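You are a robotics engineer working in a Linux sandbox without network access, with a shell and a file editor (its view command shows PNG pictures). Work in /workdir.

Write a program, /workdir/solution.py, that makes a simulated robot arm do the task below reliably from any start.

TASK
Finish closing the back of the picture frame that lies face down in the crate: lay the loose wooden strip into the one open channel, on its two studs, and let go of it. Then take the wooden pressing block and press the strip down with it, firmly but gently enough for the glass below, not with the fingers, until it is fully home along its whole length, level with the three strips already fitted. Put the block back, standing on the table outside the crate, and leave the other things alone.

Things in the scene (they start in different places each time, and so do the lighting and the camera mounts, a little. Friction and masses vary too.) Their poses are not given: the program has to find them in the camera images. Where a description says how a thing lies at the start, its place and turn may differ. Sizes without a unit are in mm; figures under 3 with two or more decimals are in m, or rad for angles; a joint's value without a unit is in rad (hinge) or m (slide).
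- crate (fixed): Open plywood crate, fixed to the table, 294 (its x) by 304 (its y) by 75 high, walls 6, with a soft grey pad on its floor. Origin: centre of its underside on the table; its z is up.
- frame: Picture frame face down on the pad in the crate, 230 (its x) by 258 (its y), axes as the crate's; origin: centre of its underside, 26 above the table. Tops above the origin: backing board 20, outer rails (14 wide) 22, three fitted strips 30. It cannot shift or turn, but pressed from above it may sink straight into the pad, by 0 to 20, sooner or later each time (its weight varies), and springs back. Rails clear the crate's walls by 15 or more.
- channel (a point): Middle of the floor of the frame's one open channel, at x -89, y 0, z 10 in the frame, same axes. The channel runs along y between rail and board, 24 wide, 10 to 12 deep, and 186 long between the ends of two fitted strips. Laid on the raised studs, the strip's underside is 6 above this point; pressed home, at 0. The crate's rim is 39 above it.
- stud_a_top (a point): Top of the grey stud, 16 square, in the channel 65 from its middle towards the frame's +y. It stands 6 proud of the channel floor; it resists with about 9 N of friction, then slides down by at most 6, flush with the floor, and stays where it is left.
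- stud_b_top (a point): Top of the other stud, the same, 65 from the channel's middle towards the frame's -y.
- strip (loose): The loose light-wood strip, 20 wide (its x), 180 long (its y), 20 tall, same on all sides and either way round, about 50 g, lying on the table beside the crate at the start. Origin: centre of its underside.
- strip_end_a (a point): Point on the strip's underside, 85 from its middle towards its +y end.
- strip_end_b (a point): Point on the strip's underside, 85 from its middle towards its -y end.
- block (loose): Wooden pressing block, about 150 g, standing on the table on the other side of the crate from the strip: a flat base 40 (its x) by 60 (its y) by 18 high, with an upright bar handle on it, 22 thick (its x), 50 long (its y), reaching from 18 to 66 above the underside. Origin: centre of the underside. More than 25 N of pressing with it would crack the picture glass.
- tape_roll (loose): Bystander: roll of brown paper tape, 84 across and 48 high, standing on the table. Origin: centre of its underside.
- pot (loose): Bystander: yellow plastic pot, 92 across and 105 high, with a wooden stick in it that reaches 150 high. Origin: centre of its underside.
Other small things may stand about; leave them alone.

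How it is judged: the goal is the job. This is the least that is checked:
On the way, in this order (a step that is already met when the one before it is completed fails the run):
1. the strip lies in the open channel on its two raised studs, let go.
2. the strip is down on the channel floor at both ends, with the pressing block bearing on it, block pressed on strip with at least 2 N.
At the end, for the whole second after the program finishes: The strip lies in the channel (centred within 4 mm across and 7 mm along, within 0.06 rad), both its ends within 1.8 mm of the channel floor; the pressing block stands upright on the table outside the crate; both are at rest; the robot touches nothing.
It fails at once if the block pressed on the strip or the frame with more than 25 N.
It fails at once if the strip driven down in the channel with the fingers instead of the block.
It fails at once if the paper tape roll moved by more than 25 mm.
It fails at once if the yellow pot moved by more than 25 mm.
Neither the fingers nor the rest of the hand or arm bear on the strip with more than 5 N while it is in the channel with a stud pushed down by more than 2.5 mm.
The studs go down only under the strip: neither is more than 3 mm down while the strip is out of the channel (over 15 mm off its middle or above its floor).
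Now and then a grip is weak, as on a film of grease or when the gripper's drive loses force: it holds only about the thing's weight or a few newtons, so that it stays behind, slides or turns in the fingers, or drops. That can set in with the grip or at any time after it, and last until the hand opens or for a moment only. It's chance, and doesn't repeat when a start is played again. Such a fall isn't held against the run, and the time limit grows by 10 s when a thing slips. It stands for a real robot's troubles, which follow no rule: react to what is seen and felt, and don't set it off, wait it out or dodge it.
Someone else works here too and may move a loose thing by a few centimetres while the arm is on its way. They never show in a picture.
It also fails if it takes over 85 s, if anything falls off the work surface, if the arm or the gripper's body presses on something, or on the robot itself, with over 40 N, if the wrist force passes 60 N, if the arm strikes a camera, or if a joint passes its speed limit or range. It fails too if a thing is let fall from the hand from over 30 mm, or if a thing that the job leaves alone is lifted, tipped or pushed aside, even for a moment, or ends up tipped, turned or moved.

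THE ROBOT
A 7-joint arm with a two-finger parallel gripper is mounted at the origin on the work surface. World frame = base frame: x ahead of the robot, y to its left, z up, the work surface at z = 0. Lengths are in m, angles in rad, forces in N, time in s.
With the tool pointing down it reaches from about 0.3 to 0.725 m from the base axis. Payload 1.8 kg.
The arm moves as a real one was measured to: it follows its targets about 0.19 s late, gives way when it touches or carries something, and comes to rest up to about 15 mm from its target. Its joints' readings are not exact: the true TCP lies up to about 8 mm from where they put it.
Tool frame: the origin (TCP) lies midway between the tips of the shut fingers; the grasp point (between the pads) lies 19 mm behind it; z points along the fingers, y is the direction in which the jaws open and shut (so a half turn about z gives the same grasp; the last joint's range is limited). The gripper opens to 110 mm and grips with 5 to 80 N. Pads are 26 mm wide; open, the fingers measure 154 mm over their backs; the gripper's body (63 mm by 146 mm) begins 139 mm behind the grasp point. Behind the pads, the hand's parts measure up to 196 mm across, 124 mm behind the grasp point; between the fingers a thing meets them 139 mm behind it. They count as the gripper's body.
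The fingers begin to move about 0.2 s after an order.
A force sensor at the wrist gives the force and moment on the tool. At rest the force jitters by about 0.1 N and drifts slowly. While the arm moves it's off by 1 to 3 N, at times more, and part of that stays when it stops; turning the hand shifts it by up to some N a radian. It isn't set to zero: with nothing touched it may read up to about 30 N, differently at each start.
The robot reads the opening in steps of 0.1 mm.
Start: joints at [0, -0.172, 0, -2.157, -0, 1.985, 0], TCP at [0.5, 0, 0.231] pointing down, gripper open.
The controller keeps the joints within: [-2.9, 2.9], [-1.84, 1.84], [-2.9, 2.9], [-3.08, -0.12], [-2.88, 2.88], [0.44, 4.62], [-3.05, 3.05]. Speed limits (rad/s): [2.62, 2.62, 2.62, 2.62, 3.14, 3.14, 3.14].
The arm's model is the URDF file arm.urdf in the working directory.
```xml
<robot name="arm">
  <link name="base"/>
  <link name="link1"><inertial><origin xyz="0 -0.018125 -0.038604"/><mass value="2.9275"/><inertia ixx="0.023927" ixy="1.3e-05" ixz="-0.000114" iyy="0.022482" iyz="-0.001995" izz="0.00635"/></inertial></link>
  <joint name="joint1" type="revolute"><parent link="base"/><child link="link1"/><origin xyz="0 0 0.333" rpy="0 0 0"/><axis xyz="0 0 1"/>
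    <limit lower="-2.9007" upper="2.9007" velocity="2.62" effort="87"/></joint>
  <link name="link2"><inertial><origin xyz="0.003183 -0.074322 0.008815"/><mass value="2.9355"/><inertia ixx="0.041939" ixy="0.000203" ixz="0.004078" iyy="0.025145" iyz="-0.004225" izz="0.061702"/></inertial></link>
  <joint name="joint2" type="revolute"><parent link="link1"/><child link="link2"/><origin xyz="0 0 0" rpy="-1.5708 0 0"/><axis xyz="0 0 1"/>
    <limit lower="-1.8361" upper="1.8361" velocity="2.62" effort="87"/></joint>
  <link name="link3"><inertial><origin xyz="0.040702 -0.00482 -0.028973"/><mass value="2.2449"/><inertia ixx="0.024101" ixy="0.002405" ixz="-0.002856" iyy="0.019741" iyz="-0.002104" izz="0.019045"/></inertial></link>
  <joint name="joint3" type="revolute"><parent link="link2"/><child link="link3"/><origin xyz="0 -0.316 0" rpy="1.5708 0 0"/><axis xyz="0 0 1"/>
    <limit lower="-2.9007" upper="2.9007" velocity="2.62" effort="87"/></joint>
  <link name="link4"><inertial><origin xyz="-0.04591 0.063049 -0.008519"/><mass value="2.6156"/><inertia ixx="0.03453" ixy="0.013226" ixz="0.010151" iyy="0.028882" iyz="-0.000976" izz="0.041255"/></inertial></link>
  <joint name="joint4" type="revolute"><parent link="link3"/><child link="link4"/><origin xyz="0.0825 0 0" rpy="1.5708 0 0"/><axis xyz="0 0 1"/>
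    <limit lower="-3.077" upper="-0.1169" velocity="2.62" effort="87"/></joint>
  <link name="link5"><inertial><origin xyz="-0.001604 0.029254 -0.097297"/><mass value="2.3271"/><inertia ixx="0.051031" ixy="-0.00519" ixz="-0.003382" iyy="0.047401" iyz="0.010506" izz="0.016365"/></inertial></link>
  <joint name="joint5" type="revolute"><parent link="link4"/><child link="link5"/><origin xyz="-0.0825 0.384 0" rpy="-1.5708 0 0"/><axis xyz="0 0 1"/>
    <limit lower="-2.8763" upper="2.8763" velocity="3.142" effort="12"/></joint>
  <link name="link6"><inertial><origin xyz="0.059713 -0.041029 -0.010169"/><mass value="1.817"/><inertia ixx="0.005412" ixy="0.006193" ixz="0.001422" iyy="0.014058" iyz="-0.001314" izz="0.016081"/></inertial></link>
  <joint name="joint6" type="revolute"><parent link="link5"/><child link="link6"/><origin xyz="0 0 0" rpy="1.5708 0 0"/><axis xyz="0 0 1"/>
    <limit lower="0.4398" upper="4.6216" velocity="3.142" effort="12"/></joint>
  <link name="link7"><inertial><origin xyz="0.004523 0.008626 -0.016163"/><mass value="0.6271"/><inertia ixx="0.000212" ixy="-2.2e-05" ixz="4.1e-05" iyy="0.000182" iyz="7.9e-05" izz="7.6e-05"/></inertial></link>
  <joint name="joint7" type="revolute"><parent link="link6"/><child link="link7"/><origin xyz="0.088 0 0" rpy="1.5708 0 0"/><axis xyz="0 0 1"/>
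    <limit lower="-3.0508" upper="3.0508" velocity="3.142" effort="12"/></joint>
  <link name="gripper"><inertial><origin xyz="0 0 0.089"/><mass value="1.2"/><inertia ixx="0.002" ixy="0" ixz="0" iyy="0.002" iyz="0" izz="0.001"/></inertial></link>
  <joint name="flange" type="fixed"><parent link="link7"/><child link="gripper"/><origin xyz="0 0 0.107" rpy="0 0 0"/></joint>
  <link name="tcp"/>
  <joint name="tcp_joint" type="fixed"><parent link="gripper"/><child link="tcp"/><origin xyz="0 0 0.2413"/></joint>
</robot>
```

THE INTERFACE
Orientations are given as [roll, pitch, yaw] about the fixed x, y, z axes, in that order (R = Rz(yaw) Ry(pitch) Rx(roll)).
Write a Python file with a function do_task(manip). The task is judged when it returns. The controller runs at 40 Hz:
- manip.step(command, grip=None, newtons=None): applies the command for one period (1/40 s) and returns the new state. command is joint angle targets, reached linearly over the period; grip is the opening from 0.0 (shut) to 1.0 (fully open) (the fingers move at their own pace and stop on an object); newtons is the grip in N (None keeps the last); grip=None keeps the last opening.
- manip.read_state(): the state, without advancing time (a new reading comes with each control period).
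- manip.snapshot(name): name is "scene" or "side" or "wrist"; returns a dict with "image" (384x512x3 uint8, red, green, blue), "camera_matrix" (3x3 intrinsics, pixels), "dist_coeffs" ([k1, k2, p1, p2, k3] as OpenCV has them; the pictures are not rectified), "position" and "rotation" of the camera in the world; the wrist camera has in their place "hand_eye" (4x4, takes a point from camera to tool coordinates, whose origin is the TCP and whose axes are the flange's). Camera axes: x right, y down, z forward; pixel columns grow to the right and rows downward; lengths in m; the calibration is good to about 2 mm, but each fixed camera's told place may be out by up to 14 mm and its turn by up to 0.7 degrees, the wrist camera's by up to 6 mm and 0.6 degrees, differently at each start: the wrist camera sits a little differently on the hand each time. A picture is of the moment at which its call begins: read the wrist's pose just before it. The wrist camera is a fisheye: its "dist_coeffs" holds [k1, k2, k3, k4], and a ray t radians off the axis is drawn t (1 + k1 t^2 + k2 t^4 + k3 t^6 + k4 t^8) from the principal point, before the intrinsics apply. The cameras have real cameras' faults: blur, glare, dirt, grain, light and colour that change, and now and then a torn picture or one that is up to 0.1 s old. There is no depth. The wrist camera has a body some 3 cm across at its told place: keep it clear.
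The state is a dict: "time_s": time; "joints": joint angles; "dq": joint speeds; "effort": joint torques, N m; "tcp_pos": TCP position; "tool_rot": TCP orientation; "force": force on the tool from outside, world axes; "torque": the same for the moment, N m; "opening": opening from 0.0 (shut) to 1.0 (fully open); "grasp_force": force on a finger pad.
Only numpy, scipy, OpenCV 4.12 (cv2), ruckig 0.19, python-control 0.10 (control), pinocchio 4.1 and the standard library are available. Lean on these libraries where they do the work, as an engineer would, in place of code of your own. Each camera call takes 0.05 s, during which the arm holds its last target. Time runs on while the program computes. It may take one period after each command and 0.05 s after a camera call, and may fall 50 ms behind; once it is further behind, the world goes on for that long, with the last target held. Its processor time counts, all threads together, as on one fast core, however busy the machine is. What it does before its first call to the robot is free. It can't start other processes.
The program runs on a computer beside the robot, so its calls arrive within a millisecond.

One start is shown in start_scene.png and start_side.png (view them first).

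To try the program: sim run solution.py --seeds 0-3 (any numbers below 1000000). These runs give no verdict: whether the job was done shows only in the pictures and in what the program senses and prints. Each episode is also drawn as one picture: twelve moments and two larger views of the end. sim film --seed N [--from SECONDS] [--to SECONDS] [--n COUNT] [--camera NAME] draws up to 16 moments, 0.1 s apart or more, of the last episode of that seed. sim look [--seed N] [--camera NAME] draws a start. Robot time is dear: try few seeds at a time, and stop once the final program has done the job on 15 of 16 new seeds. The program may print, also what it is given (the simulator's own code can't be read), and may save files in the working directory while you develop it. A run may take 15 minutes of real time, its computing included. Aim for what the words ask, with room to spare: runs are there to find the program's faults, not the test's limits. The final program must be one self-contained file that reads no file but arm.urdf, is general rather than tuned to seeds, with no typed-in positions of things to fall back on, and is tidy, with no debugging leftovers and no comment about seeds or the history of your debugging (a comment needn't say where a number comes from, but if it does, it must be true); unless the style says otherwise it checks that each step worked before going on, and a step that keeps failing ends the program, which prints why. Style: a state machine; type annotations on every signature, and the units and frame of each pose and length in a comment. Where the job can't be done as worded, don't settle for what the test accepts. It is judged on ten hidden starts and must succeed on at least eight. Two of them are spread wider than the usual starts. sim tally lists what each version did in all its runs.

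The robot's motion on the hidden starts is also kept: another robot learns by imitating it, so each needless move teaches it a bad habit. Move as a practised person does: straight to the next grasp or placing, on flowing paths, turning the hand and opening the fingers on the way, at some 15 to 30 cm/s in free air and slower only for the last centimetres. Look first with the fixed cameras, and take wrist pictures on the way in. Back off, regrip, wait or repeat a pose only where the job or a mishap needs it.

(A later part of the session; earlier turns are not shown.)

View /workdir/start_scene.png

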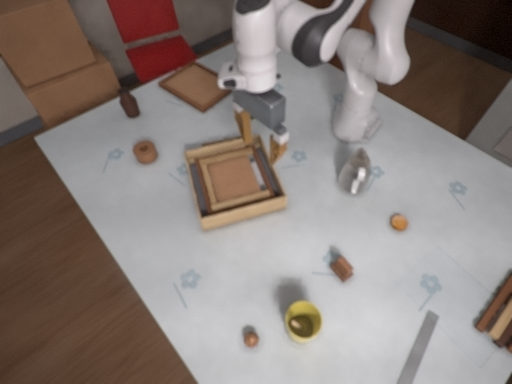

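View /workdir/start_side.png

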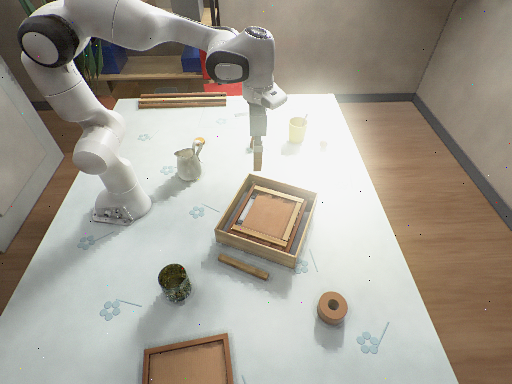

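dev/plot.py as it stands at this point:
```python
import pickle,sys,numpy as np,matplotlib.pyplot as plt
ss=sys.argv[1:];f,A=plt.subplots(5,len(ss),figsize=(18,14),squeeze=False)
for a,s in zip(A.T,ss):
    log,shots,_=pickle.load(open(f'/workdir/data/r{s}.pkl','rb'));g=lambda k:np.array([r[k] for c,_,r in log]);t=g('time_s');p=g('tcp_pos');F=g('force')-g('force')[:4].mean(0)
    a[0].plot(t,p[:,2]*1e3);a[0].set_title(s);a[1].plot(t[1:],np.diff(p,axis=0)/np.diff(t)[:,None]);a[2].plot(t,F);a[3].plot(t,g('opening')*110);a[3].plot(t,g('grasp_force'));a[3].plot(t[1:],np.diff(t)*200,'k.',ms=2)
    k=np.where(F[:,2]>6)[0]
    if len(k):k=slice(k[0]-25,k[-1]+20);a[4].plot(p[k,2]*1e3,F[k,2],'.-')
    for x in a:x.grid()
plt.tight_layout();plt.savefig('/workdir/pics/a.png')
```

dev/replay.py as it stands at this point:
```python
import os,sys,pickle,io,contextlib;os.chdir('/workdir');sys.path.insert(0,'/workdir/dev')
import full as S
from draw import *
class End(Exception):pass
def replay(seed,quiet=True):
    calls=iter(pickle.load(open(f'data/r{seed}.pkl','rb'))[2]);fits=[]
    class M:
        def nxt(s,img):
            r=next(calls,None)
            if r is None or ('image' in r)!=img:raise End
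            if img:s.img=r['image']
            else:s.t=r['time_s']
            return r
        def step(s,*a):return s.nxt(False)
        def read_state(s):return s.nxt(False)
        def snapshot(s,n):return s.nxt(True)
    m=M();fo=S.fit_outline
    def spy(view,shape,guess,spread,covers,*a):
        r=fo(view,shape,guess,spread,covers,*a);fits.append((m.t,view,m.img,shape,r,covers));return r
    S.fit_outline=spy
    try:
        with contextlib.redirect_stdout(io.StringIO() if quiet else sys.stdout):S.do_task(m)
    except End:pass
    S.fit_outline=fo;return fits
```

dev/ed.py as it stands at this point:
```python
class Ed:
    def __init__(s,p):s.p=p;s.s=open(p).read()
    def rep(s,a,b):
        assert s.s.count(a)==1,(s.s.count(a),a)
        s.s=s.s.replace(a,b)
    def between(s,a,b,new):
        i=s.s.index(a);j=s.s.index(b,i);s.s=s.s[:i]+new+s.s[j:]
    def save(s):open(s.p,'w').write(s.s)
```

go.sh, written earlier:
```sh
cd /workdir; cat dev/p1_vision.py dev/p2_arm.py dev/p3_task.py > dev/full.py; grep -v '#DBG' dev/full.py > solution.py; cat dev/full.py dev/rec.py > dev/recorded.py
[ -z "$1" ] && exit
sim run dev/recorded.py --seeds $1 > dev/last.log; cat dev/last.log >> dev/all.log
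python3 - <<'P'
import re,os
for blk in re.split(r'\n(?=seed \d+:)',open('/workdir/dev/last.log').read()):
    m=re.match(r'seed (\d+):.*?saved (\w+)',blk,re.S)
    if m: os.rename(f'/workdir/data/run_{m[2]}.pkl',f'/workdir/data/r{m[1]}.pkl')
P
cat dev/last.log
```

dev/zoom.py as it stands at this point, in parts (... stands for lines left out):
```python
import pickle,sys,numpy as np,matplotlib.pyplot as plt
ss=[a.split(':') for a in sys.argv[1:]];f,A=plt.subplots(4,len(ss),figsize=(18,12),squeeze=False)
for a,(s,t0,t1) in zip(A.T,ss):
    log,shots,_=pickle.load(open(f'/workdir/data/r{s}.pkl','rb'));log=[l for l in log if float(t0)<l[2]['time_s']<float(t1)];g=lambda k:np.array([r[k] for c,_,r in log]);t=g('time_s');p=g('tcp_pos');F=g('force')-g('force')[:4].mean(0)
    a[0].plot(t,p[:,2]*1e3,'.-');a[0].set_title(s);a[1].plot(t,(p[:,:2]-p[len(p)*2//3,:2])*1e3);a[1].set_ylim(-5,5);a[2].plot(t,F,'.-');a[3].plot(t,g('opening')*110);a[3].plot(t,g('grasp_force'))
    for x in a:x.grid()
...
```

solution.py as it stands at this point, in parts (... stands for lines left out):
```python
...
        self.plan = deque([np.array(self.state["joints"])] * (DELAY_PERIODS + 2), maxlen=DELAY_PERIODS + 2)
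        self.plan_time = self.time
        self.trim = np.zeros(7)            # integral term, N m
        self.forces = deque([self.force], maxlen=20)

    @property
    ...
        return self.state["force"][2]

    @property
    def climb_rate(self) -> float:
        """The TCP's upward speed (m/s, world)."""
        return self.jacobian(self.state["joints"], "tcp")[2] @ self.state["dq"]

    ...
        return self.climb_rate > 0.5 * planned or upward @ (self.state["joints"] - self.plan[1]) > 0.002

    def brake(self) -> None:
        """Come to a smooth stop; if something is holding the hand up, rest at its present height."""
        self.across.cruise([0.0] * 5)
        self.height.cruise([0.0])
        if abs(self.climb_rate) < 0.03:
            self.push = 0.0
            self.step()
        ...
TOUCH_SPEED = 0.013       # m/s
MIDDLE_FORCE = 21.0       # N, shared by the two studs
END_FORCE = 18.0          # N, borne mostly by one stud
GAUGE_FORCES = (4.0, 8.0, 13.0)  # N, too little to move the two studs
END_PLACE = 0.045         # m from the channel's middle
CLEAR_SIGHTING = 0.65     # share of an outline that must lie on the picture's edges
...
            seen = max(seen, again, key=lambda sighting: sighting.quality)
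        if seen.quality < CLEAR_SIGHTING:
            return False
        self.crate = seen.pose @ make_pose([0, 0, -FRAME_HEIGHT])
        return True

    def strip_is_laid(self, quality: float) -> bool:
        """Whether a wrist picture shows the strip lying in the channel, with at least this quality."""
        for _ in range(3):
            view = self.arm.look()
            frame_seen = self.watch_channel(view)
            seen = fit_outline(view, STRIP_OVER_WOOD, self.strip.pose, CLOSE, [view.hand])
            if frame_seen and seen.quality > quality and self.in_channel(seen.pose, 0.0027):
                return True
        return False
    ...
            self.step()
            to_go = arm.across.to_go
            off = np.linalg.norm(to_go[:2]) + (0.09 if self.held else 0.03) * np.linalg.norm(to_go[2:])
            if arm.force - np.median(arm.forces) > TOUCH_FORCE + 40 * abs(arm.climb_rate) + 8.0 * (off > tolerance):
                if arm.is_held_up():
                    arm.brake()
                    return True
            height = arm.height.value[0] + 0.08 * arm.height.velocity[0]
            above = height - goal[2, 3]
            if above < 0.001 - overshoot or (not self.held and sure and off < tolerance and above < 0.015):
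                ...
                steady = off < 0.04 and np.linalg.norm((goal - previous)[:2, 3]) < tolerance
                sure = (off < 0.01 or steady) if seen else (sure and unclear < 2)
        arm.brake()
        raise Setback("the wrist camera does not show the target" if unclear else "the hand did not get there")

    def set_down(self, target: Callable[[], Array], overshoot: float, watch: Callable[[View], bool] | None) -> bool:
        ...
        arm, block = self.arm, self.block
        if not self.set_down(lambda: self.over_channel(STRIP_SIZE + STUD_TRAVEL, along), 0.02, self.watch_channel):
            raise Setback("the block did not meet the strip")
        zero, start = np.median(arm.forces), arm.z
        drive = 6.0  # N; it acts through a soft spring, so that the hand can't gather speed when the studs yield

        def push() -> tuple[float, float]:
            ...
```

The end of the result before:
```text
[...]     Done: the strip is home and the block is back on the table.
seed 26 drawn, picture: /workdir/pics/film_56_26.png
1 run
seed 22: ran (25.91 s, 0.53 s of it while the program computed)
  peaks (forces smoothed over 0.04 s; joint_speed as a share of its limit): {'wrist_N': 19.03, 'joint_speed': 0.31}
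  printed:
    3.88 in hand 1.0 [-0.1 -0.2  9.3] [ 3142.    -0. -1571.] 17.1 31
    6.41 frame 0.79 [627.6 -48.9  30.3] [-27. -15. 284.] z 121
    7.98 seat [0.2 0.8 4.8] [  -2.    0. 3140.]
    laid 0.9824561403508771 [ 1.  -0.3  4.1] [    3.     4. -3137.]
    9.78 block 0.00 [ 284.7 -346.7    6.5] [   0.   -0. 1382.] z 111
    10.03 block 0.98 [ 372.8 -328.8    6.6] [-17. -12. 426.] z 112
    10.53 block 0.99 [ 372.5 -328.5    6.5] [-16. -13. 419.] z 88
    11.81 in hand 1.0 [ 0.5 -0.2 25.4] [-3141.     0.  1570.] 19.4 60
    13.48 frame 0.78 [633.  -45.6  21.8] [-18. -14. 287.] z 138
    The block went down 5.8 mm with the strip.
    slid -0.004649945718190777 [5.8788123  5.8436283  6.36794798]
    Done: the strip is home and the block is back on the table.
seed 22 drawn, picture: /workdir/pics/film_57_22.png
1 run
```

```bash
cd /workdir/dev; python3 plot.py 24 26 22; python3 - <<'E'
from replay import *
log,shots,_=pickle.load(open('data/r25.pkl','rb'))
sel=[x for x in shots if 13<x[1]['time_s']<19]
ims=[]
for n,st,p in sel[:12]:
    im=p['image'].astype('f');im=np.clip(im*230/np.percentile(im,97),0,255).astype('u1')[...,::-1]
    c={'wrist':(170,110),'scene':(230,220),'side':(170,60)}[n];ims.append(cv2.resize(im[c[1]:c[1]+160,c[0]:c[0]+200],None,fx=2.3,fy=2.3,interpolation=2))
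cv2.imwrite('pics/b.png',tile(ims,4))
E
```

View /workdir/pics/b.png

View /workdir/pics/a.png

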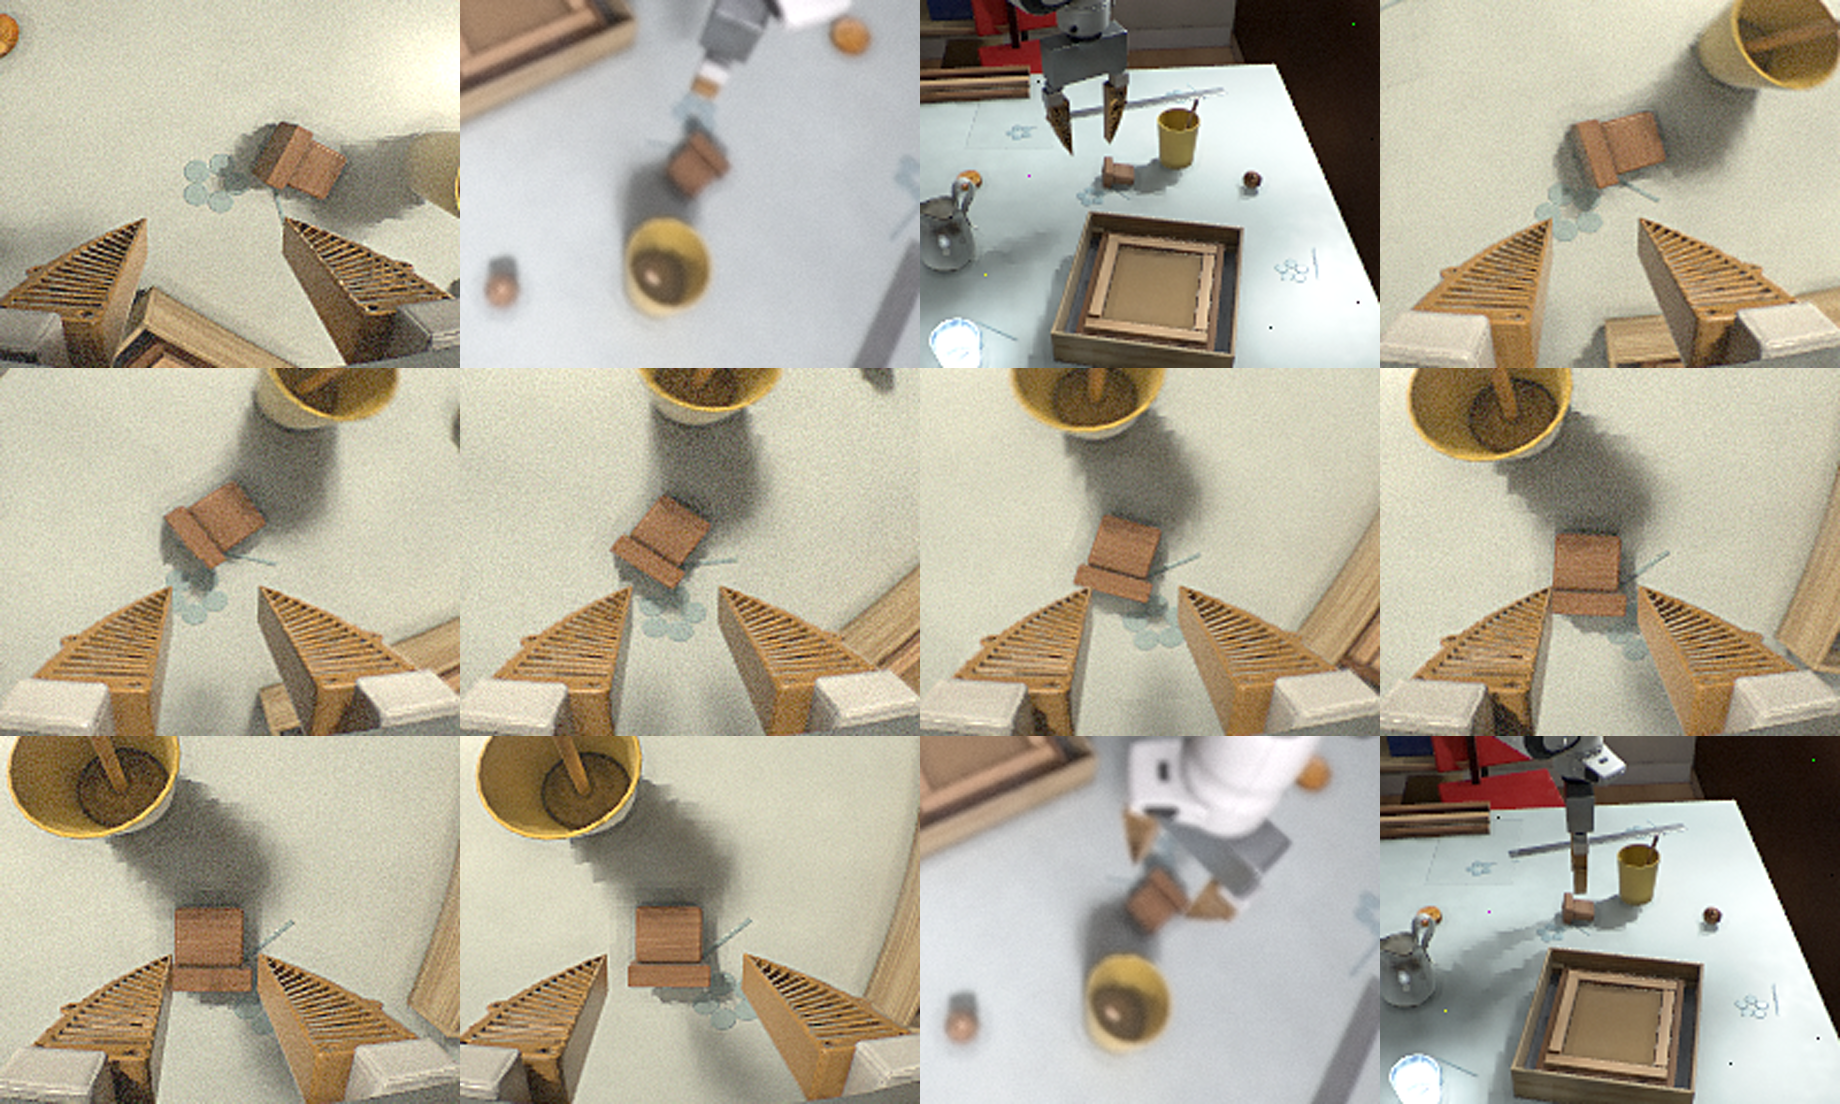

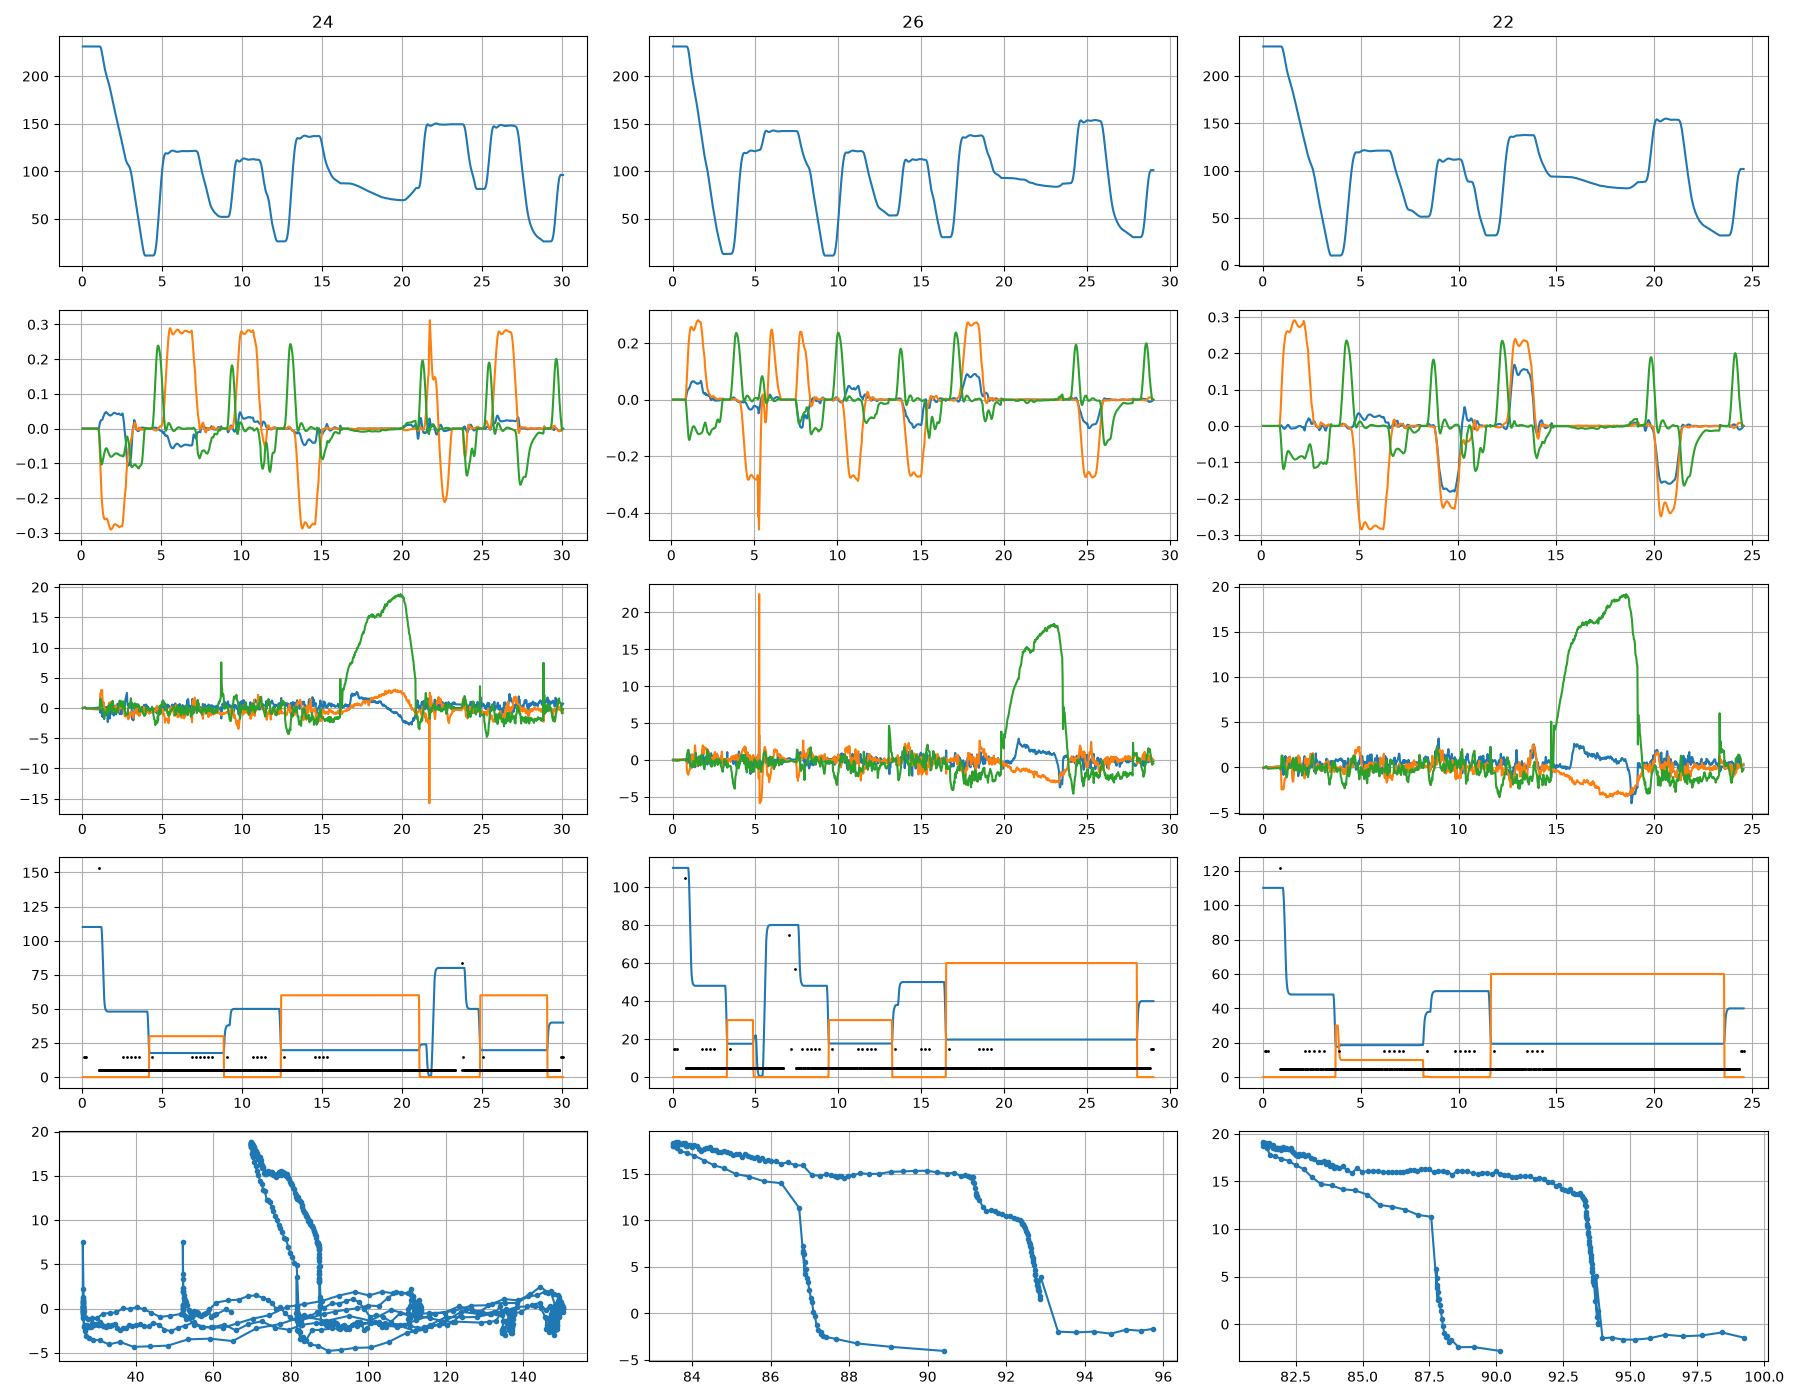

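```bash
cd /workdir/dev; python3 - <<'E'
from ed import Ed
e=Ed('p2_arm.py')
e.rep("if abs(self.climb_rate) < 0.03:","if abs(self.climb_rate) < 0.03 and np.abs(self.across.velocity).max() < 0.02:")
e.rep("deque([self.force], maxlen=20)","deque([self.force], maxlen=140)  # N, the last few seconds")
e.rep('''    @property
    def climb_rate''','''    @property
    def recent_force(self) -> float:
        """The typical upward force reading (N, world) over the last half second."""
        return float(np.median(list(self.forces)[-20:]))

    @property
    def climb_rate''')
e.rep('''        """Come to a smooth stop; if something is holding the hand up, rest at its present height."""''','''        """Come to a smooth stop; a hand that has all but stopped, as on contact, rests at its present height."""''')
e.save()
e=Ed('p3_task.py')
e.between("            if arm.force - np.median(arm.forces) >","            height = arm.height.value[0] + 0.08",'''            noise = 40.0 * abs(arm.climb_rate) + 8.0 * (off > tolerance)  # N; the sensor errs more in motion
            if arm.force - arm.recent_force > TOUCH_FORCE + noise and arm.is_held_up():
                arm.brake()
                return True
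''')
e.rep('''        zero, start = np.median(arm.forces), arm.z
''','''        # A block sliding in a weak grip bears on the strip unnoticed, so earlier readings bound the zero.
        zero = min(arm.recent_force, np.percentile(arm.forces, 25) + 1.0)
        start = arm.z
''')
e.rep("(4.0, 8.0, 13.0)  # N, too little to move the two studs","(4.0, 7.0, 10.0)  # N, too little to move the studs from the middle")
e.rep('''        self.crate = seen.pose @ make_pose([0, 0, -FRAME_HEIGHT])
''','''        self.crate = seen.pose @ make_pose([0, 0, -FRAME_HEIGHT])
        if self.held is self.strip:  # the crate's apparent tilt is really the hand's, and skews the way still to go
            drop = relative(self.channel, view.tool @ self.strip.in_hand)[2, 3] - STUD_TRAVEL
            self.crate[:2, 3] += self.crate[:2, 2] * drop
''')
e.rep("self.in_channel(seen.pose, 0.0027)","self.in_channel(seen.pose, 0.003)")
e.rep('raise Setback("the wrist camera does not show the target" if unclear else "the hand did not get there")','raise Setback("the target does not look right from close by" if unclear else "the hand did not get there")')
e.save()
E
bash go.sh; python3 - <<'E'
import pickle,numpy as np
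for s in [*range(12),*range(13,25),26]:
    log=pickle.load(open(f'/workdir/data/r{s}.pkl','rb'))[0];F=np.array([r['force'][2] for c,_,r in log]);F-=F[:4].mean();i=np.argmax(F>10)
    j=i
    while not (F[j-3:j]<.0).all():j-=1
    z=np.median(F[j-20:j]);print(s,round(z-np.percentile(F[j-140:j],25),1),round(np.convolve(F,[.5,.5]).max()-z,1),end=' | ')
E
cd ..; awk 'length>120{print FNR": "$0}' solution.py; python3 -m pyflakes solution.py; sed -n '/the job$/,$p' solution.py
```

```text
0 0.4 22.0 | 1 0.1 20.9 | 2 0.4 20.9 | 3 0.5 22.5 | 4 0.4 21.0 | 5 0.3 21.1 | 6 0.4 20.8 | 7 0.3 20.9 | 8 0.1 21.0 | 9 0.5 20.9 | 10 0.2 20.8 | 11 0.5 21.4 | 13 0.3 20.4 | 14 0.3 20.7 | 15 0.0 20.2 | 16 0.7 20.9 | 17 0.3 20.3 | 18 0.5 20.6 | 19 0.7 21.2 | 20 0.3 20.4 | 21 0.6 20.2 | 22 0.2 20.5 | 23 0.5 21.0 | 24 0.5 20.4 | 26 0.6 20.4 | 149: ROUND_THINGS = [Shape([transform(make_pose([0, 0, 0], turn), box((-radius, radius), (-radius / 4, radius / 4), (0.0, height)))
342:     slopes = [cv2.Sobel(layer, -1, 1, 0, scale=1 / 8) + 1j * cv2.Sobel(layer, -1, 0, 1, scale=1 / 8) for layer in layers]
368:         matches.append(Sighting(make_pose(near + area[row, column] - stencil[0, 0], yaw), score / np.sum(template ** 2)))
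473:     rough = match_silhouette(views, CRATE, np.r_[centre, 0.0], np.radians(degrees + np.arange(-12, 13, 4)), 0.04, []).pose
# ------------------------------------------------------------------------------------- the job

CLEAR_HEIGHT = 0.112      # m, world: the lowest point of the hand or its load while it travels
LOOK_INTERVAL = 0.25      # s between wrist pictures on the way in
TOUCH_FORCE = 2.0         # N
TOUCH_SPEED = 0.013       # m/s
MIDDLE_FORCE = 21.0       # N, shared by the two studs
END_FORCE = 18.0          # N, borne mostly by one stud
GAUGE_FORCES = (4.0, 7.0, 10.0)  # N, too little to move the studs from the middle
END_PLACE = 0.045         # m from the channel's middle
CLEAR_SIGHTING = 0.65     # share of an outline that must lie on the picture's edges
MAX_TRIES = 5             # of any one state

# How far a guessed pose may be out, along (m) and about (rad) the thing's own x, y and z.
ROUGH = (0.008, 0.008, 0.008, 0.008, 0.008, 0.15)
ROUGH_AT_KNOWN_HEIGHT = (0.008, 0.008, 0.0005, 0.004, 0.004, 0.15)
CLOSE = (0.003, 0.003, 0.002, 0.01, 0.01, 0.03)
GRIPPED = (0.0007, 0.004, 0.0015, 0.005, 0.005, 0.01)
SHIFTED = (0.0005, 0.004, 0.002, 0.08, 0.005, 0.005)


class State(Enum):
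    """The steps of the job; each has a method of `Job` with its name."""
    SURVEY = auto()
    FIND_STRIP = auto()
    PICK_STRIP = auto()
    LAY_STRIP = auto()
    FIND_BLOCK = auto()
    PICK_BLOCK = auto()
    PRESS_MIDDLE = auto()
    PRESS_ENDS = auto()
    RETURN_BLOCK = auto()
    CHECK_BLOCK = auto()
    DONE = auto()


class Setback(Exception):
    """A step did not work; the message says why, and `remedy` is the state that may help, if known."""

    def __init__(self, message: str, remedy: State | None = None) -> None:
        super().__init__(message)
        self.remedy = remedy


@dataclass
class Thing:
    """A loose thing that the robot handles."""
    name: str
    shape: Shape
    shape_over_wood: Shape
    width: float                  # m, between the jaws
    height: float                 # m
    grip_height: float            # m, of the TCP above the thing's underside
    grip_force: float             # N
    weight: float                 # N
    pose: Array | None = None     # where it lies or last lay, world
    in_hand: Array | None = None  # where it is held, tool frame
    may_have_shifted: bool = False  # in the fingers, since it was gripped

    def grasps(self) -> list[Array]:
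        """The two tool poses (world) that grip it from above, across its x."""
        return [self.pose @ make_pose([0, 0, self.grip_height], turn) @ POINT_DOWN for turn in (np.pi / 2, -np.pi / 2)]


def gauge_heights(record: Sequence[tuple[float, float]]) -> Array:
    """Heights (m, world) at GAUGE_FORCES, from pairs of a mostly growing force (N) and a height (m, world)."""
    forces, heights = np.transpose(record)
    return np.interp(GAUGE_FORCES, np.minimum.accumulate(forces[::-1])[::-1], heights)


class Job:
    """The state machine, and what it knows about the scene."""

    def __init__(self, manip: Any) -> None:
        self.arm = Arm(manip)
        self.strip = Thing("strip", STRIP, STRIP_OVER_WOOD, width=STRIP_SIZE, height=STRIP_SIZE,
                           grip_height=0.009, grip_force=30.0, weight=0.5)
        self.block = Thing("block", BLOCK, BLOCK_OVER_WOOD, width=HANDLE_WIDTH, height=BLOCK_HEIGHT,
                           grip_height=0.025, grip_force=60.0, weight=1.5)
        self.held: Thing | None = None
        self.crate = np.eye(4)                  # pose in the world
        self.table_height = 0.0                 # m, world, as the joint readings have it
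        self.block_home: Array | None = None    # where the block was first gripped, world
        self.raised: Array | None = None        # m, world: the block's gauge heights on the raised strip
        self.laid = self.pressed = False

    def run(self) -> None:
        """Go from state to state until the job is done or a state keeps failing."""
        state, failures = State.SURVEY, dict.fromkeys(State, 0)
        while state is not State.DONE:
            try:
                state = getattr(self, state.name.lower())()
            except Setback as setback:
                failures[state] += 1
                print(f"{self.arm.time:.1f} s, {state.name}: {setback}")
                if failures[state] >= MAX_TRIES:
                    print(f"Giving up: {state.name} failed {MAX_TRIES} times.")
                    return
                state = setback.remedy or self.after_setback(state)
        print("Done: the strip is home and the block is back on the table.")

    def after_setback(self, state: State) -> State:
        """Try the state again if the hand still has its load; if not, look for the thing first."""
        if state is State.SURVEY or self.held:
            return state
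        return State.FIND_BLOCK if self.laid else State.FIND_STRIP

    # ---- states

    def survey(self) -> State:
        """Find the crate, the strip and the block, and the wrist camera's true place, before moving."""
        arm = self.arm
        arm.mount = np.eye(4)
        views = [arm.look("scene"), arm.look("side")]
        correction = locate_camera_mount(arm.look(), arm.opening)
        if correction.quality < 0.5:
            raise Setback("the wrist camera does not show the fingers")
        arm.mount = correction.pose
        views.append(arm.look())
        crate = locate_crate(views)
        if crate is None or crate.quality < 0.75:
            raise Setback("the crate with the frame is not to be seen")
        self.crate = crate.pose
        self.table_height = self.crate[2, 3]
        strip = locate_on_table(views, STRIP, self.crate, lambda place: True)
        if strip is None:
            raise Setback("the strip is not to be seen")
        self.strip.pose = self.resting(self.strip, strip.pose)
        block = locate_on_table(views, BLOCK, self.crate, lambda place: np.linalg.norm(place - strip.pose[:2, 3]) > 0.3)
        if block is not None:
            self.block.pose = self.resting(self.block, block.pose)
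        return State.PICK_STRIP

    def find_strip(self) -> State:
        """Look for the strip after a mishap; it may have fallen right into the channel."""
        self.find(self.strip)
        if self.in_channel(self.strip.pose, 0.008) and self.strip_is_laid(0.85):
            self.laid = True
            return State.PICK_BLOCK
        return State.PICK_STRIP

    def pick_strip(self) -> State:
        """Grip the strip by the upper half of its middle, so that the fingers will clear the rail."""
        self.pick(self.strip)
        return State.LAY_STRIP

    def lay_strip(self) -> State:
        """Lower the strip onto the studs and let go.

        In a weak grip the strip gives way without a touch being felt, so the hand goes hardly
        lower than the studs' height: the fingertips must stay out of the channel.
        """
        self.set_down(lambda: self.over_channel(STUD_TRAVEL), 0.0025, self.watch_channel)
        seat = relative(self.channel, self.arm.tool @ self.strip.in_hand)[2, 3]
        if seat > STUD_TRAVEL + (0.012 if self.strip.may_have_shifted else 0.0025):
            self.strip.may_have_shifted = True
            raise Setback("the strip touched down above the studs")
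        self.let_go()
        self.laid = self.strip_is_laid(0.6)
        if not self.laid:
            raise Setback("the strip does not lie in the channel")
        return State.PICK_BLOCK

    def find_block(self) -> State:
        """Look for the block after a mishap."""
        self.find(self.block)
        return State.CHECK_BLOCK if self.pressed and self.block_stands() else State.PICK_BLOCK

    def pick_block(self) -> State:
        """Grip the block by its handle."""
        if self.block.pose is None:
            return State.FIND_BLOCK
        self.pick(self.block)
        if self.block_home is None:
            self.block_home = self.block.pose
        return State.RETURN_BLOCK if self.pressed else State.PRESS_MIDDLE

    def press_middle(self) -> State:
        """Press on the strip's middle, and check that it has gone down by the studs' travel."""
        before, after = self.press(0.0, MIDDLE_FORCE)
        if self.raised is None:
            self.raised = before
        travel = np.min(self.raised - after)  # the least, as the block may also have slid in the fingers
        if travel < STUD_TRAVEL - 0.0015:
            raise Setback(f"the strip is only {travel * 1000:.1f} mm down", State.PRESS_ENDS)
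        print(f"The block went down {travel * 1000:.1f} mm with the strip.")
        slid = STRIP_SIZE - relative(self.channel, self.arm.tool @ self.block.in_hand)[2, 3]
        self.block.in_hand = self.block.in_hand @ make_pose([0, 0, slid])
        self.pressed = True
        return State.RETURN_BLOCK

    def press_ends(self) -> State:
        """Press near each stud in turn, for when the two together resist too much."""
        for along in (END_PLACE, -END_PLACE):
            self.press(along, END_FORCE)
        return State.PRESS_MIDDLE

    def return_block(self) -> State:
        """Stand the block where it was taken from."""
        if not self.set_down(lambda: self.carrying_to(self.block_home), 0.02, None):
            raise Setback("the block did not meet the table")
        self.let_go()
        return State.CHECK_BLOCK

    def check_block(self) -> State:
        """Draw the hand clear, and make sure that the block stands on the table."""
        self.rise(self.table_height + BLOCK_HEIGHT + 0.03)
        if not self.block_stands():
            raise Setback("the block does not stand on the table")
        return State.DONE

    # ---- the scene

    @property
    def frame(self) -> Array:
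        """The picture frame's pose in the world."""
        return self.crate @ make_pose([0, 0, FRAME_HEIGHT])

    @property
    def channel(self) -> Array:
        """Pose (world) of the middle of the channel's floor."""
        return self.frame @ CHANNEL

    def level(self, position: Sequence[float], yaw: float) -> Array:
        """Pose (world) at a position (m) and yaw (rad), level with the crate as the joint readings have it."""
        pose = self.crate @ make_pose([0, 0, 0], yaw - yaw_of(self.crate))
        pose[:3, 3] = position
        return pose

    def crate_gap(self, points: Array) -> Array:
        """How far (m) points (m, world) are outside the crate's outline, seen from above; negative inside."""
        return (np.abs(transform(np.linalg.inv(self.crate), points)[..., :2]) - CRATE_HALF).max(axis=-1)

    def in_crate(self, thing: Thing, pose: Array) -> bool:
        """Whether some of a thing at `pose` (world) is over the crate."""
        return self.crate_gap(transform(pose, thing.shape.edges[:, :3])).min() < -0.003

    def resting(self, thing: Thing, pose: Array) -> Array:
        """The pose (world) in which a thing rests at the x, y and yaw of `pose` (world)."""
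        if not self.in_crate(thing, pose):
            return self.level([*pose[:2, 3], self.table_height], yaw_of(pose))
        supports = list(SUPPORTS)
        if thing is self.block:
            supports.append(transform(CHANNEL, STRIP_BOX) + [0.0, 0.0, FRAME_HEIGHT + STUD_TRAVEL * (not self.pressed)])
        return self.crate @ settle(thing.shape, relative(self.crate, pose), np.array(supports), thing is self.block)

    def in_channel(self, pose: Array, play: float) -> bool:
        """Whether both ends of a strip at `pose` (world) are within about `play` (m) of their places."""
        seat = relative(self.channel, pose)
        return abs(seat[0, 3]) + 0.09 * abs(seat[0, 1]) < play and abs(seat[1, 3]) < play + 0.0015

    def carrying_to(self, pose: Array) -> Array:
        """The tool pose (world) that brings the held thing to `pose` (world), either way round."""
        return min((pose @ make_pose([0, 0, 0], turn) @ np.linalg.inv(self.held.in_hand) for turn in (0.0, np.pi)),
                   key=self.arm.turn_cost)

    def over_channel(self, height: float, along: float = 0.0) -> Array:
        """The tool pose (world) with the held thing at `along` and `height` (m, channel frame)."""
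        return self.carrying_to(self.channel @ make_pose([0.0, along, height]))

    # ---- looking

    def track_on_table(self, view: View, thing: Thing) -> Sighting:
        """Find a thing on the table in a wrist picture, even some centimetres from its last pose."""
        is_strip = thing is self.strip
        yaws = yaw_of(thing.pose) + np.arange(-5, 6) * (0.09 if is_strip else 0.28)
        covers = [(CRATE, self.crate)]
        rough = match_silhouette([view], thing.shape, np.r_[thing.pose[:2, 3], self.table_height], yaws, 0.07, covers)
        if rough.quality < 0.25 or (not is_strip and looks_round([view], rough, covers)):
            return Sighting(rough.pose, 0.0)
        return fit_outline(view, thing.shape, self.level(rough.pose[:3, 3], yaw_of(rough.pose)),
                           ROUGH if is_strip else ROUGH_AT_KNOWN_HEIGHT, [view.hand, *covers])

    def track_in_crate(self, view: View, thing: Thing, guess: Array) -> Sighting:
        """Refine the pose `guess` (world) of a thing lying in the crate; what it rests on gives its height."""
        seen = Sighting(guess, 0.0)
        middle = np.array([0.0, 0.0, thing.height / 2])
        for _ in range(3):
            pose = self.resting(thing, seen.pose)
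            was, now = transform(seen.pose, middle), transform(pose, middle)
            pose[:3, 3] += was - now + (was - view.eye) * (now[2] - was[2]) / (was[2] - view.eye[2])  # same sight line
            seen = fit_outline(view, thing.shape_over_wood, pose, ROUGH_AT_KNOWN_HEIGHT,
                               [view.hand, (CRATE_WALLS, self.crate)], (5.0, 2.0))
        return seen

    def search_crate(self, view: View, thing: Thing) -> Sighting:
        """Search a wrist picture for a thing that fell into or onto the crate, around its last pose."""
        near = np.r_[thing.pose[:2, 3], self.frame[2, 3] + 0.028]
        span = 0.08 if thing is self.strip else 0.05
        matches = match_edges(view, thing.shape, near, span, [(CRATE_WALLS, self.crate), (FRAME, self.frame)])
        if thing is self.strip:
< truncated lines 296-301 >
...sting(thing, thing.pose)]
        guesses += [match.pose @ make_pose([*shift, 0.0]) for match in matches for shift in shifts]
        return max((self.track_in_crate(view, thing, pose) for pose in guesses),
                   key=lambda sighting: sighting.quality, default=Sighting(thing.pose, 0.0))

    def find(self, thing: Thing) -> None:
        """Search for a thing from above its last place, from higher up each time it is not found."""
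        arm = self.arm
        by_crate = thing.pose is not None and self.crate_gap(thing.pose[:3, 3]) < 0.07
        self.rise(CLEAR_HEIGHT + (0.03 if by_crate else -0.02), early=0.02)
        arm.jaws = (0.08, thing.grip_force)
        if thing.pose is not None and np.linalg.norm((thing.pose - arm.tool)[:2, 3]) + arm.stopping_distance > 0.03:
            arm.aim(self.level(thing.pose[:3, 3], arm.across.value[2]) @ POINT_DOWN)
        arm.wait(0.25)
        arm.wait(arm.across.time_left + 0.15)
        view = arm.look()
        if thing.pose is not None:
            seen = self.track_on_table(view, thing)
            if seen.quality > 0.9 and not self.in_crate(thing, seen.pose):
                thing.pose = seen.pose
                return
            if self.crate_gap(thing.pose[:3, 3]) < 0.12:
                seen = self.search_crate(view, thing)
                if seen.quality > CLEAR_SIGHTING and self.in_crate(thing, seen.pose):
                    thing.pose = seen.pose
                    return
        seen = locate_on_table([arm.look("scene"), arm.look("side"), view], thing.shape, self.crate, lambda place: True)
        if seen is None or seen.quality < 0.43:
            self.rise(min(arm.z + 0.05, 0.22))
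            raise Setback(f"the {thing.name} is not to be seen")
        thing.pose = self.resting(thing, seen.pose)

    def watch_channel(self, view: View) -> bool:
        """Update the crate's pose, and a shifted strip's, from a wrist picture; False if it is unclear."""
        covers = [view.hand, (CRATE_WALLS, self.crate)]
        if self.held is not self.strip:
            covers.append((STRIP, self.strip.pose))
        elif self.strip.may_have_shifted:
            seen = fit_outline(view, STRIP_OVER_WOOD, view.tool @ self.strip.in_hand, SHIFTED, [view.hand], (7, 4, 2))
            shift = relative(view.tool @ self.strip.in_hand, seen.pose)
            if seen.quality > 0.85 and (abs(shift[1, 3]) > 0.0015 or abs(shift[2, 1]) > 0.08):
                self.strip.in_hand = self.strip.in_hand @ shift
        if self.held:
            covers.append((self.held.shape, view.tool @ self.held.in_hand))
        seen = fit_outline(view, FRAME, self.frame, ROUGH, covers)
        if seen.quality < 0.8:
            wider = fit_outline(view, CRATE, self.crate, ROUGH, [view.hand, *covers[2:]], (10.0, 5.0, 2.0))
            again = fit_outline(view, FRAME, wider.pose @ make_pose([0, 0, FRAME_HEIGHT]), ROUGH, covers)
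            seen = max(seen, again, key=lambda sighting: sighting.quality)
        if seen.quality < CLEAR_SIGHTING:
            return False
        self.crate = seen.pose @ make_pose([0, 0, -FRAME_HEIGHT])
        if self.held is self.strip:  # the crate's apparent tilt is really the hand's, and skews the way still to go
            drop = relative(self.channel, view.tool @ self.strip.in_hand)[2, 3] - STUD_TRAVEL
            self.crate[:2, 3] += self.crate[:2, 2] * drop
        return True

    def strip_is_laid(self, quality: float) -> bool:
        """Whether a wrist picture shows the strip lying in the channel, with at least this quality."""
        for _ in range(3):
            view = self.arm.look()
            frame_seen = self.watch_channel(view)
            seen = fit_outline(view, STRIP_OVER_WOOD, self.strip.pose, CLOSE, [view.hand])
            if frame_seen and seen.quality > quality and self.in_channel(seen.pose, 0.003):
                return True
        return False

    def block_stands(self) -> bool:
        """Whether a wrist picture shows the block upright on the table, near its last pose."""
        return not self.in_crate(self.block, self.block.pose) and any(
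            self.track_on_table(self.arm.look(), self.block).quality > CLEAR_SIGHTING for _ in range(3))

    # ---- moving

    def step(self) -> None:
        """Run one period, and stop if the load has left the fingers."""
        arm = self.arm
        arm.step()
        if self.held and arm.opening < self.held.width - 0.009:
            thing, self.held, arm.load = self.held, None, 0.0
            thing.pose = arm.tool @ thing.in_hand
            arm.brake()
            raise Setback(f"the {thing.name} slipped from the fingers")

    def rise(self, height: float, early: float = 0.002) -> None:
        """Go up to `height` (m, world) unless above it already; return `early` (m) before getting there."""
        if self.arm.height.value[0] < height:
            self.arm.height.aim([height], [CLIMB_SPEED])
        while self.arm.height.value[0] < height - early:
            self.step()

    def depart(self, goal: Array, hover: float) -> float:
        """Start upwards for a move to the tool pose `goal` (world); returns the height (m, world) to cross at.

        A short move that passes no wall of the crate needs only `hover` (m) above the goal.
        """
        arm = self.arm
        gaps = self.crate_gap(np.linspace(arm.tool[:3, 3], goal[:3, 3], 5))
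        if np.linalg.norm((goal - arm.tool)[:2, 3]) < 0.1 and arm.turn_cost(goal) < 0.2 and abs(gaps).min() > 0.035:
            clear = max(goal[2, 3], arm.z if self.held else 0.0) + hover
            self.rise(clear, early=0.008)
            return clear
        clear = max(CLEAR_HEIGHT, goal[2, 3] + hover)
        if self.held:  # go straight up until a thing left behind would be out of the fingers
            free = arm.z + self.held.height - self.held.grip_height
            clear = max(CLEAR_HEIGHT + self.held.grip_height, min(free + 0.025, 0.17))
        self.rise(clear, early=0.03)
        return clear

    def approach(self, target: Callable[[], Array], hover: float, speeds: tuple[float, float], overshoot: float,
                 watch: Callable[[View], bool] | None) -> bool:
        """Rise, cross and come down on the tool pose `target()` (world) in one arc; True if it ends in a touch.

        `watch` gets wrist pictures on the way in and may move the target. The hand goes lower than
        `hover` (m) above the target only when it is in line and has had a clear picture from there.
        `speeds` (m/s) are the descent's greatest and last; it ends `overshoot` (m) below the target.
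        """
        arm, goal = self.arm, target()
        clear = self.depart(goal, hover)
        tolerance = 0.003 if self.held else 0.007  # m
        next_look, sure, unclear = 0.0, watch is None, 0
        deadline = arm.time + 10.0
        while arm.time < deadline and unclear < 6:
            arm.aim(goal)
            self.step()
            to_go = arm.across.to_go
            off = np.linalg.norm(to_go[:2]) + (0.09 if self.held else 0.03) * np.linalg.norm(to_go[2:])
            noise = 40.0 * abs(arm.climb_rate) + 8.0 * (off > tolerance)  # N; the sensor errs more in motion
            if arm.force - arm.recent_force > TOUCH_FORCE + noise and arm.is_held_up():
                arm.brake()
                return True
            height = arm.height.value[0] + 0.08 * arm.height.velocity[0]
            above = height - goal[2, 3]
            if above < 0.001 - overshoot or (not self.held and sure and off < tolerance and above < 0.015):
                arm.height.aim([goal[2, 3] - overshoot], [max(-arm.height.velocity[0], speeds[1]) + 0.02])
                if arm.height.to_go[0] > -0.0005:
                    return False
                continue
            speed = min(speeds[1] + 3.5 * max(above - 0.004, 0.0), speeds[0])
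            if off > 0.03:
                lowest = clear - 0.012 * (arm.height.velocity[0] < -0.03)  # keep a descent from higher up going
                speed = min((height - lowest) / max(arm.across.time_left - 0.3, 0.15), CLIMB_SPEED)
            elif off > tolerance or not sure:
                speed = min(speed, 5.0 * (above - hover))
            elif self.held is self.strip and above > 0.006 and np.linalg.norm((goal - arm.tool)[:2, 3]) > 0.0012:
                speed = min(speed, 5.0 * (above - 0.008))  # stay above the rail until the hand is truly in line
            if speed > 0.0:
                arm.height.cruise([-speed])
            elif off > 0.03 and (arm.height.velocity[0] > 0 or above < hover):
                arm.height.aim([clear], [CLIMB_SPEED])
            else:
                arm.height.cruise([0.0])
            if watch and off < 0.09 and (above > hover - 0.012 or not sure) and arm.time >= next_look:
                next_look = arm.time + LOOK_INTERVAL
                seen = watch(arm.look())
                unclear = 0 if seen else unclear + 1
                goal, previous = target(), goal
                steady = off < 0.04 and np.linalg.norm((goal - previous)[:2, 3]) < tolerance
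                sure = (off < 0.01 or steady) if seen else (sure and unclear < 2)
        arm.brake()
        raise Setback("the target does not look right from close by" if unclear else "the hand did not get there")

    def set_down(self, target: Callable[[], Array], overshoot: float, watch: Callable[[View], bool] | None) -> bool:
        """Carry the held thing to the tool pose `target()` (world); True if it touches within `overshoot` (m) of it."""
        touched = self.approach(target, 0.02, (0.07 if watch else 0.15, TOUCH_SPEED), overshoot, watch)
        if np.linalg.norm((target() - self.arm.tool)[:2, 3]) > 0.006:
            raise Setback(f"the {self.held.name} met something on the way")
        return touched

    def jaw_opening(self, thing: Thing) -> float:
        """Opening (m) with room around the thing that keeps the fingers' backs off the crate's walls."""
        for room in (0.028, 0.022, 0.016):
            reach = (thing.width + room) / 2 + 0.028
            gaps = self.crate_gap(transform(thing.pose, box((-reach, reach), (-0.013, 0.013), (0.0, 0.0))))
            if gaps.min() > 0.0 or gaps.max() < -0.006:
                return thing.width + room
        return thing.width + 0.012

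    def pick(self, thing: Thing) -> None:
        """Reach for a thing, following it with the wrist camera, and grip it."""
        arm = self.arm
        in_crate = self.in_crate(thing, thing.pose)
        heights = []

        def grasp() -> Array:
            arm.jaws = (self.jaw_opening(thing), thing.grip_force)
            return min(thing.grasps(), key=arm.turn_cost)

        def watch(view: View) -> bool:
            seen = self.track_in_crate(view, thing, thing.pose) if in_crate else self.track_on_table(view, thing)
            if seen.quality < CLEAR_SIGHTING:
                return False
            thing.pose = seen.pose
            if not in_crate:  # a picture that is late shows the thing too low, so the higher readings count
                heights.append(seen.pose[2, 3])
                height = np.percentile([self.table_height, *heights[-4:]], 60)
                thing.pose = self.level([*seen.pose[:2, 3], height], yaw_of(seen.pose))
            return True

        if self.approach(grasp, thing.height - thing.grip_height + 0.012, (0.11, 0.03), 0.0, watch):
            raise Setback(f"the fingers met something on the way to the {thing.name}")
        arm.jaws = (0.0, thing.grip_force)
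        arm.wait(0.4)
        if not -0.008 < arm.opening - thing.width < 0.002:
            grasp()
            arm.wait(0.3)
            raise Setback(f"the fingers did not close on the {thing.name}")
        self.measure_grip(thing, in_crate)
        self.held, arm.load, thing.may_have_shifted = thing, thing.weight, False

    def measure_grip(self, thing: Thing, in_crate: bool) -> None:
        """Note how a thing that has just been gripped sits in the hand."""
        shape = thing.shape_over_wood if in_crate else thing.shape
        hand = self.arm.tool @ POINT_DOWN
        before = relative(hand, thing.pose)  # the jaws have since centred it and turned it square
        thing.pose = hand @ make_pose(before[:3, 3] * [1, 0, 1], np.copysign(np.pi / 2, yaw_of(before)))
        for _ in range(3):
            view = self.arm.look()
            seen = fit_outline(view, shape, thing.pose, GRIPPED, [view.hand, (CRATE_WALLS, self.crate)])
            if seen.quality > CLEAR_SIGHTING:
                thing.pose = seen.pose
                break
        thing.in_hand = relative(view.tool, thing.pose)

    def let_go(self) -> None:
        """Open the fingers just enough to free the held thing."""
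        arm, thing = self.arm, self.held
        arm.jaws = (thing.width + 0.018, thing.grip_force)
        arm.wait(0.1)  # the hand settles while the order to the fingers is on its way
        arm.brake()
        thing.pose = arm.tool @ thing.in_hand
        self.held, arm.load = None, 0.0
        arm.wait(0.175)

    def press(self, along: float, force: float) -> tuple[Array, Array]:
        """Press the block on the strip with `force` (N), `along` (m) from the channel's middle.

        Returns the height (m, world) of the block's underside as the force passed each of
        GAUGE_FORCES, first rising and then falling. At equal force the frame has sunk equally far
        into the pad, so the differences show the strip's own travel.
        """
        arm, block = self.arm, self.block
        if not self.set_down(lambda: self.over_channel(STRIP_SIZE + STUD_TRAVEL, along), 0.02, self.watch_channel):
            raise Setback("the block did not meet the strip")
        # A block sliding in a weak grip bears on the strip unnoticed, so earlier readings bound the zero.
        zero = min(arm.recent_force, np.percentile(arm.forces, 25) + 1.0)
        start = arm.z
        drive = 6.0  # N; it acts through a soft spring, so that the hand can't gather speed when the studs yield

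        def push() -> tuple[float, float]:
            arm.push = drive - 600.0 * (start - arm.z)
            self.step()
            return arm.force - zero, (arm.tool @ block.in_hand)[2, 3]

        rising, held_for, deadline = [push()], 0.0, arm.time + 8.0
        while held_for < 0.3 and arm.time < deadline:
            felt, sinking = rising[-1][0], -arm.climb_rate
            held_for = held_for + PERIOD if felt > force - 1.2 and sinking < 0.003 else 0.0
            drive += PERIOD * np.clip(4.0 * (force - felt - 400.0 * sinking), -40.0, 12.0)
            rising.append(push())
        falling, deadline = [rising[-1]], arm.time + 4.0
        while falling[-1][0] > 2.0 and arm.time < deadline:
            drive -= 30.0 * PERIOD
            falling.append(push())
        arm.push = None
        return gauge_heights(rising), gauge_heights(falling[::-1])


def do_task(manip: Any) -> None:
    """Close the back of the picture frame."""
    Job(manip).run()
```

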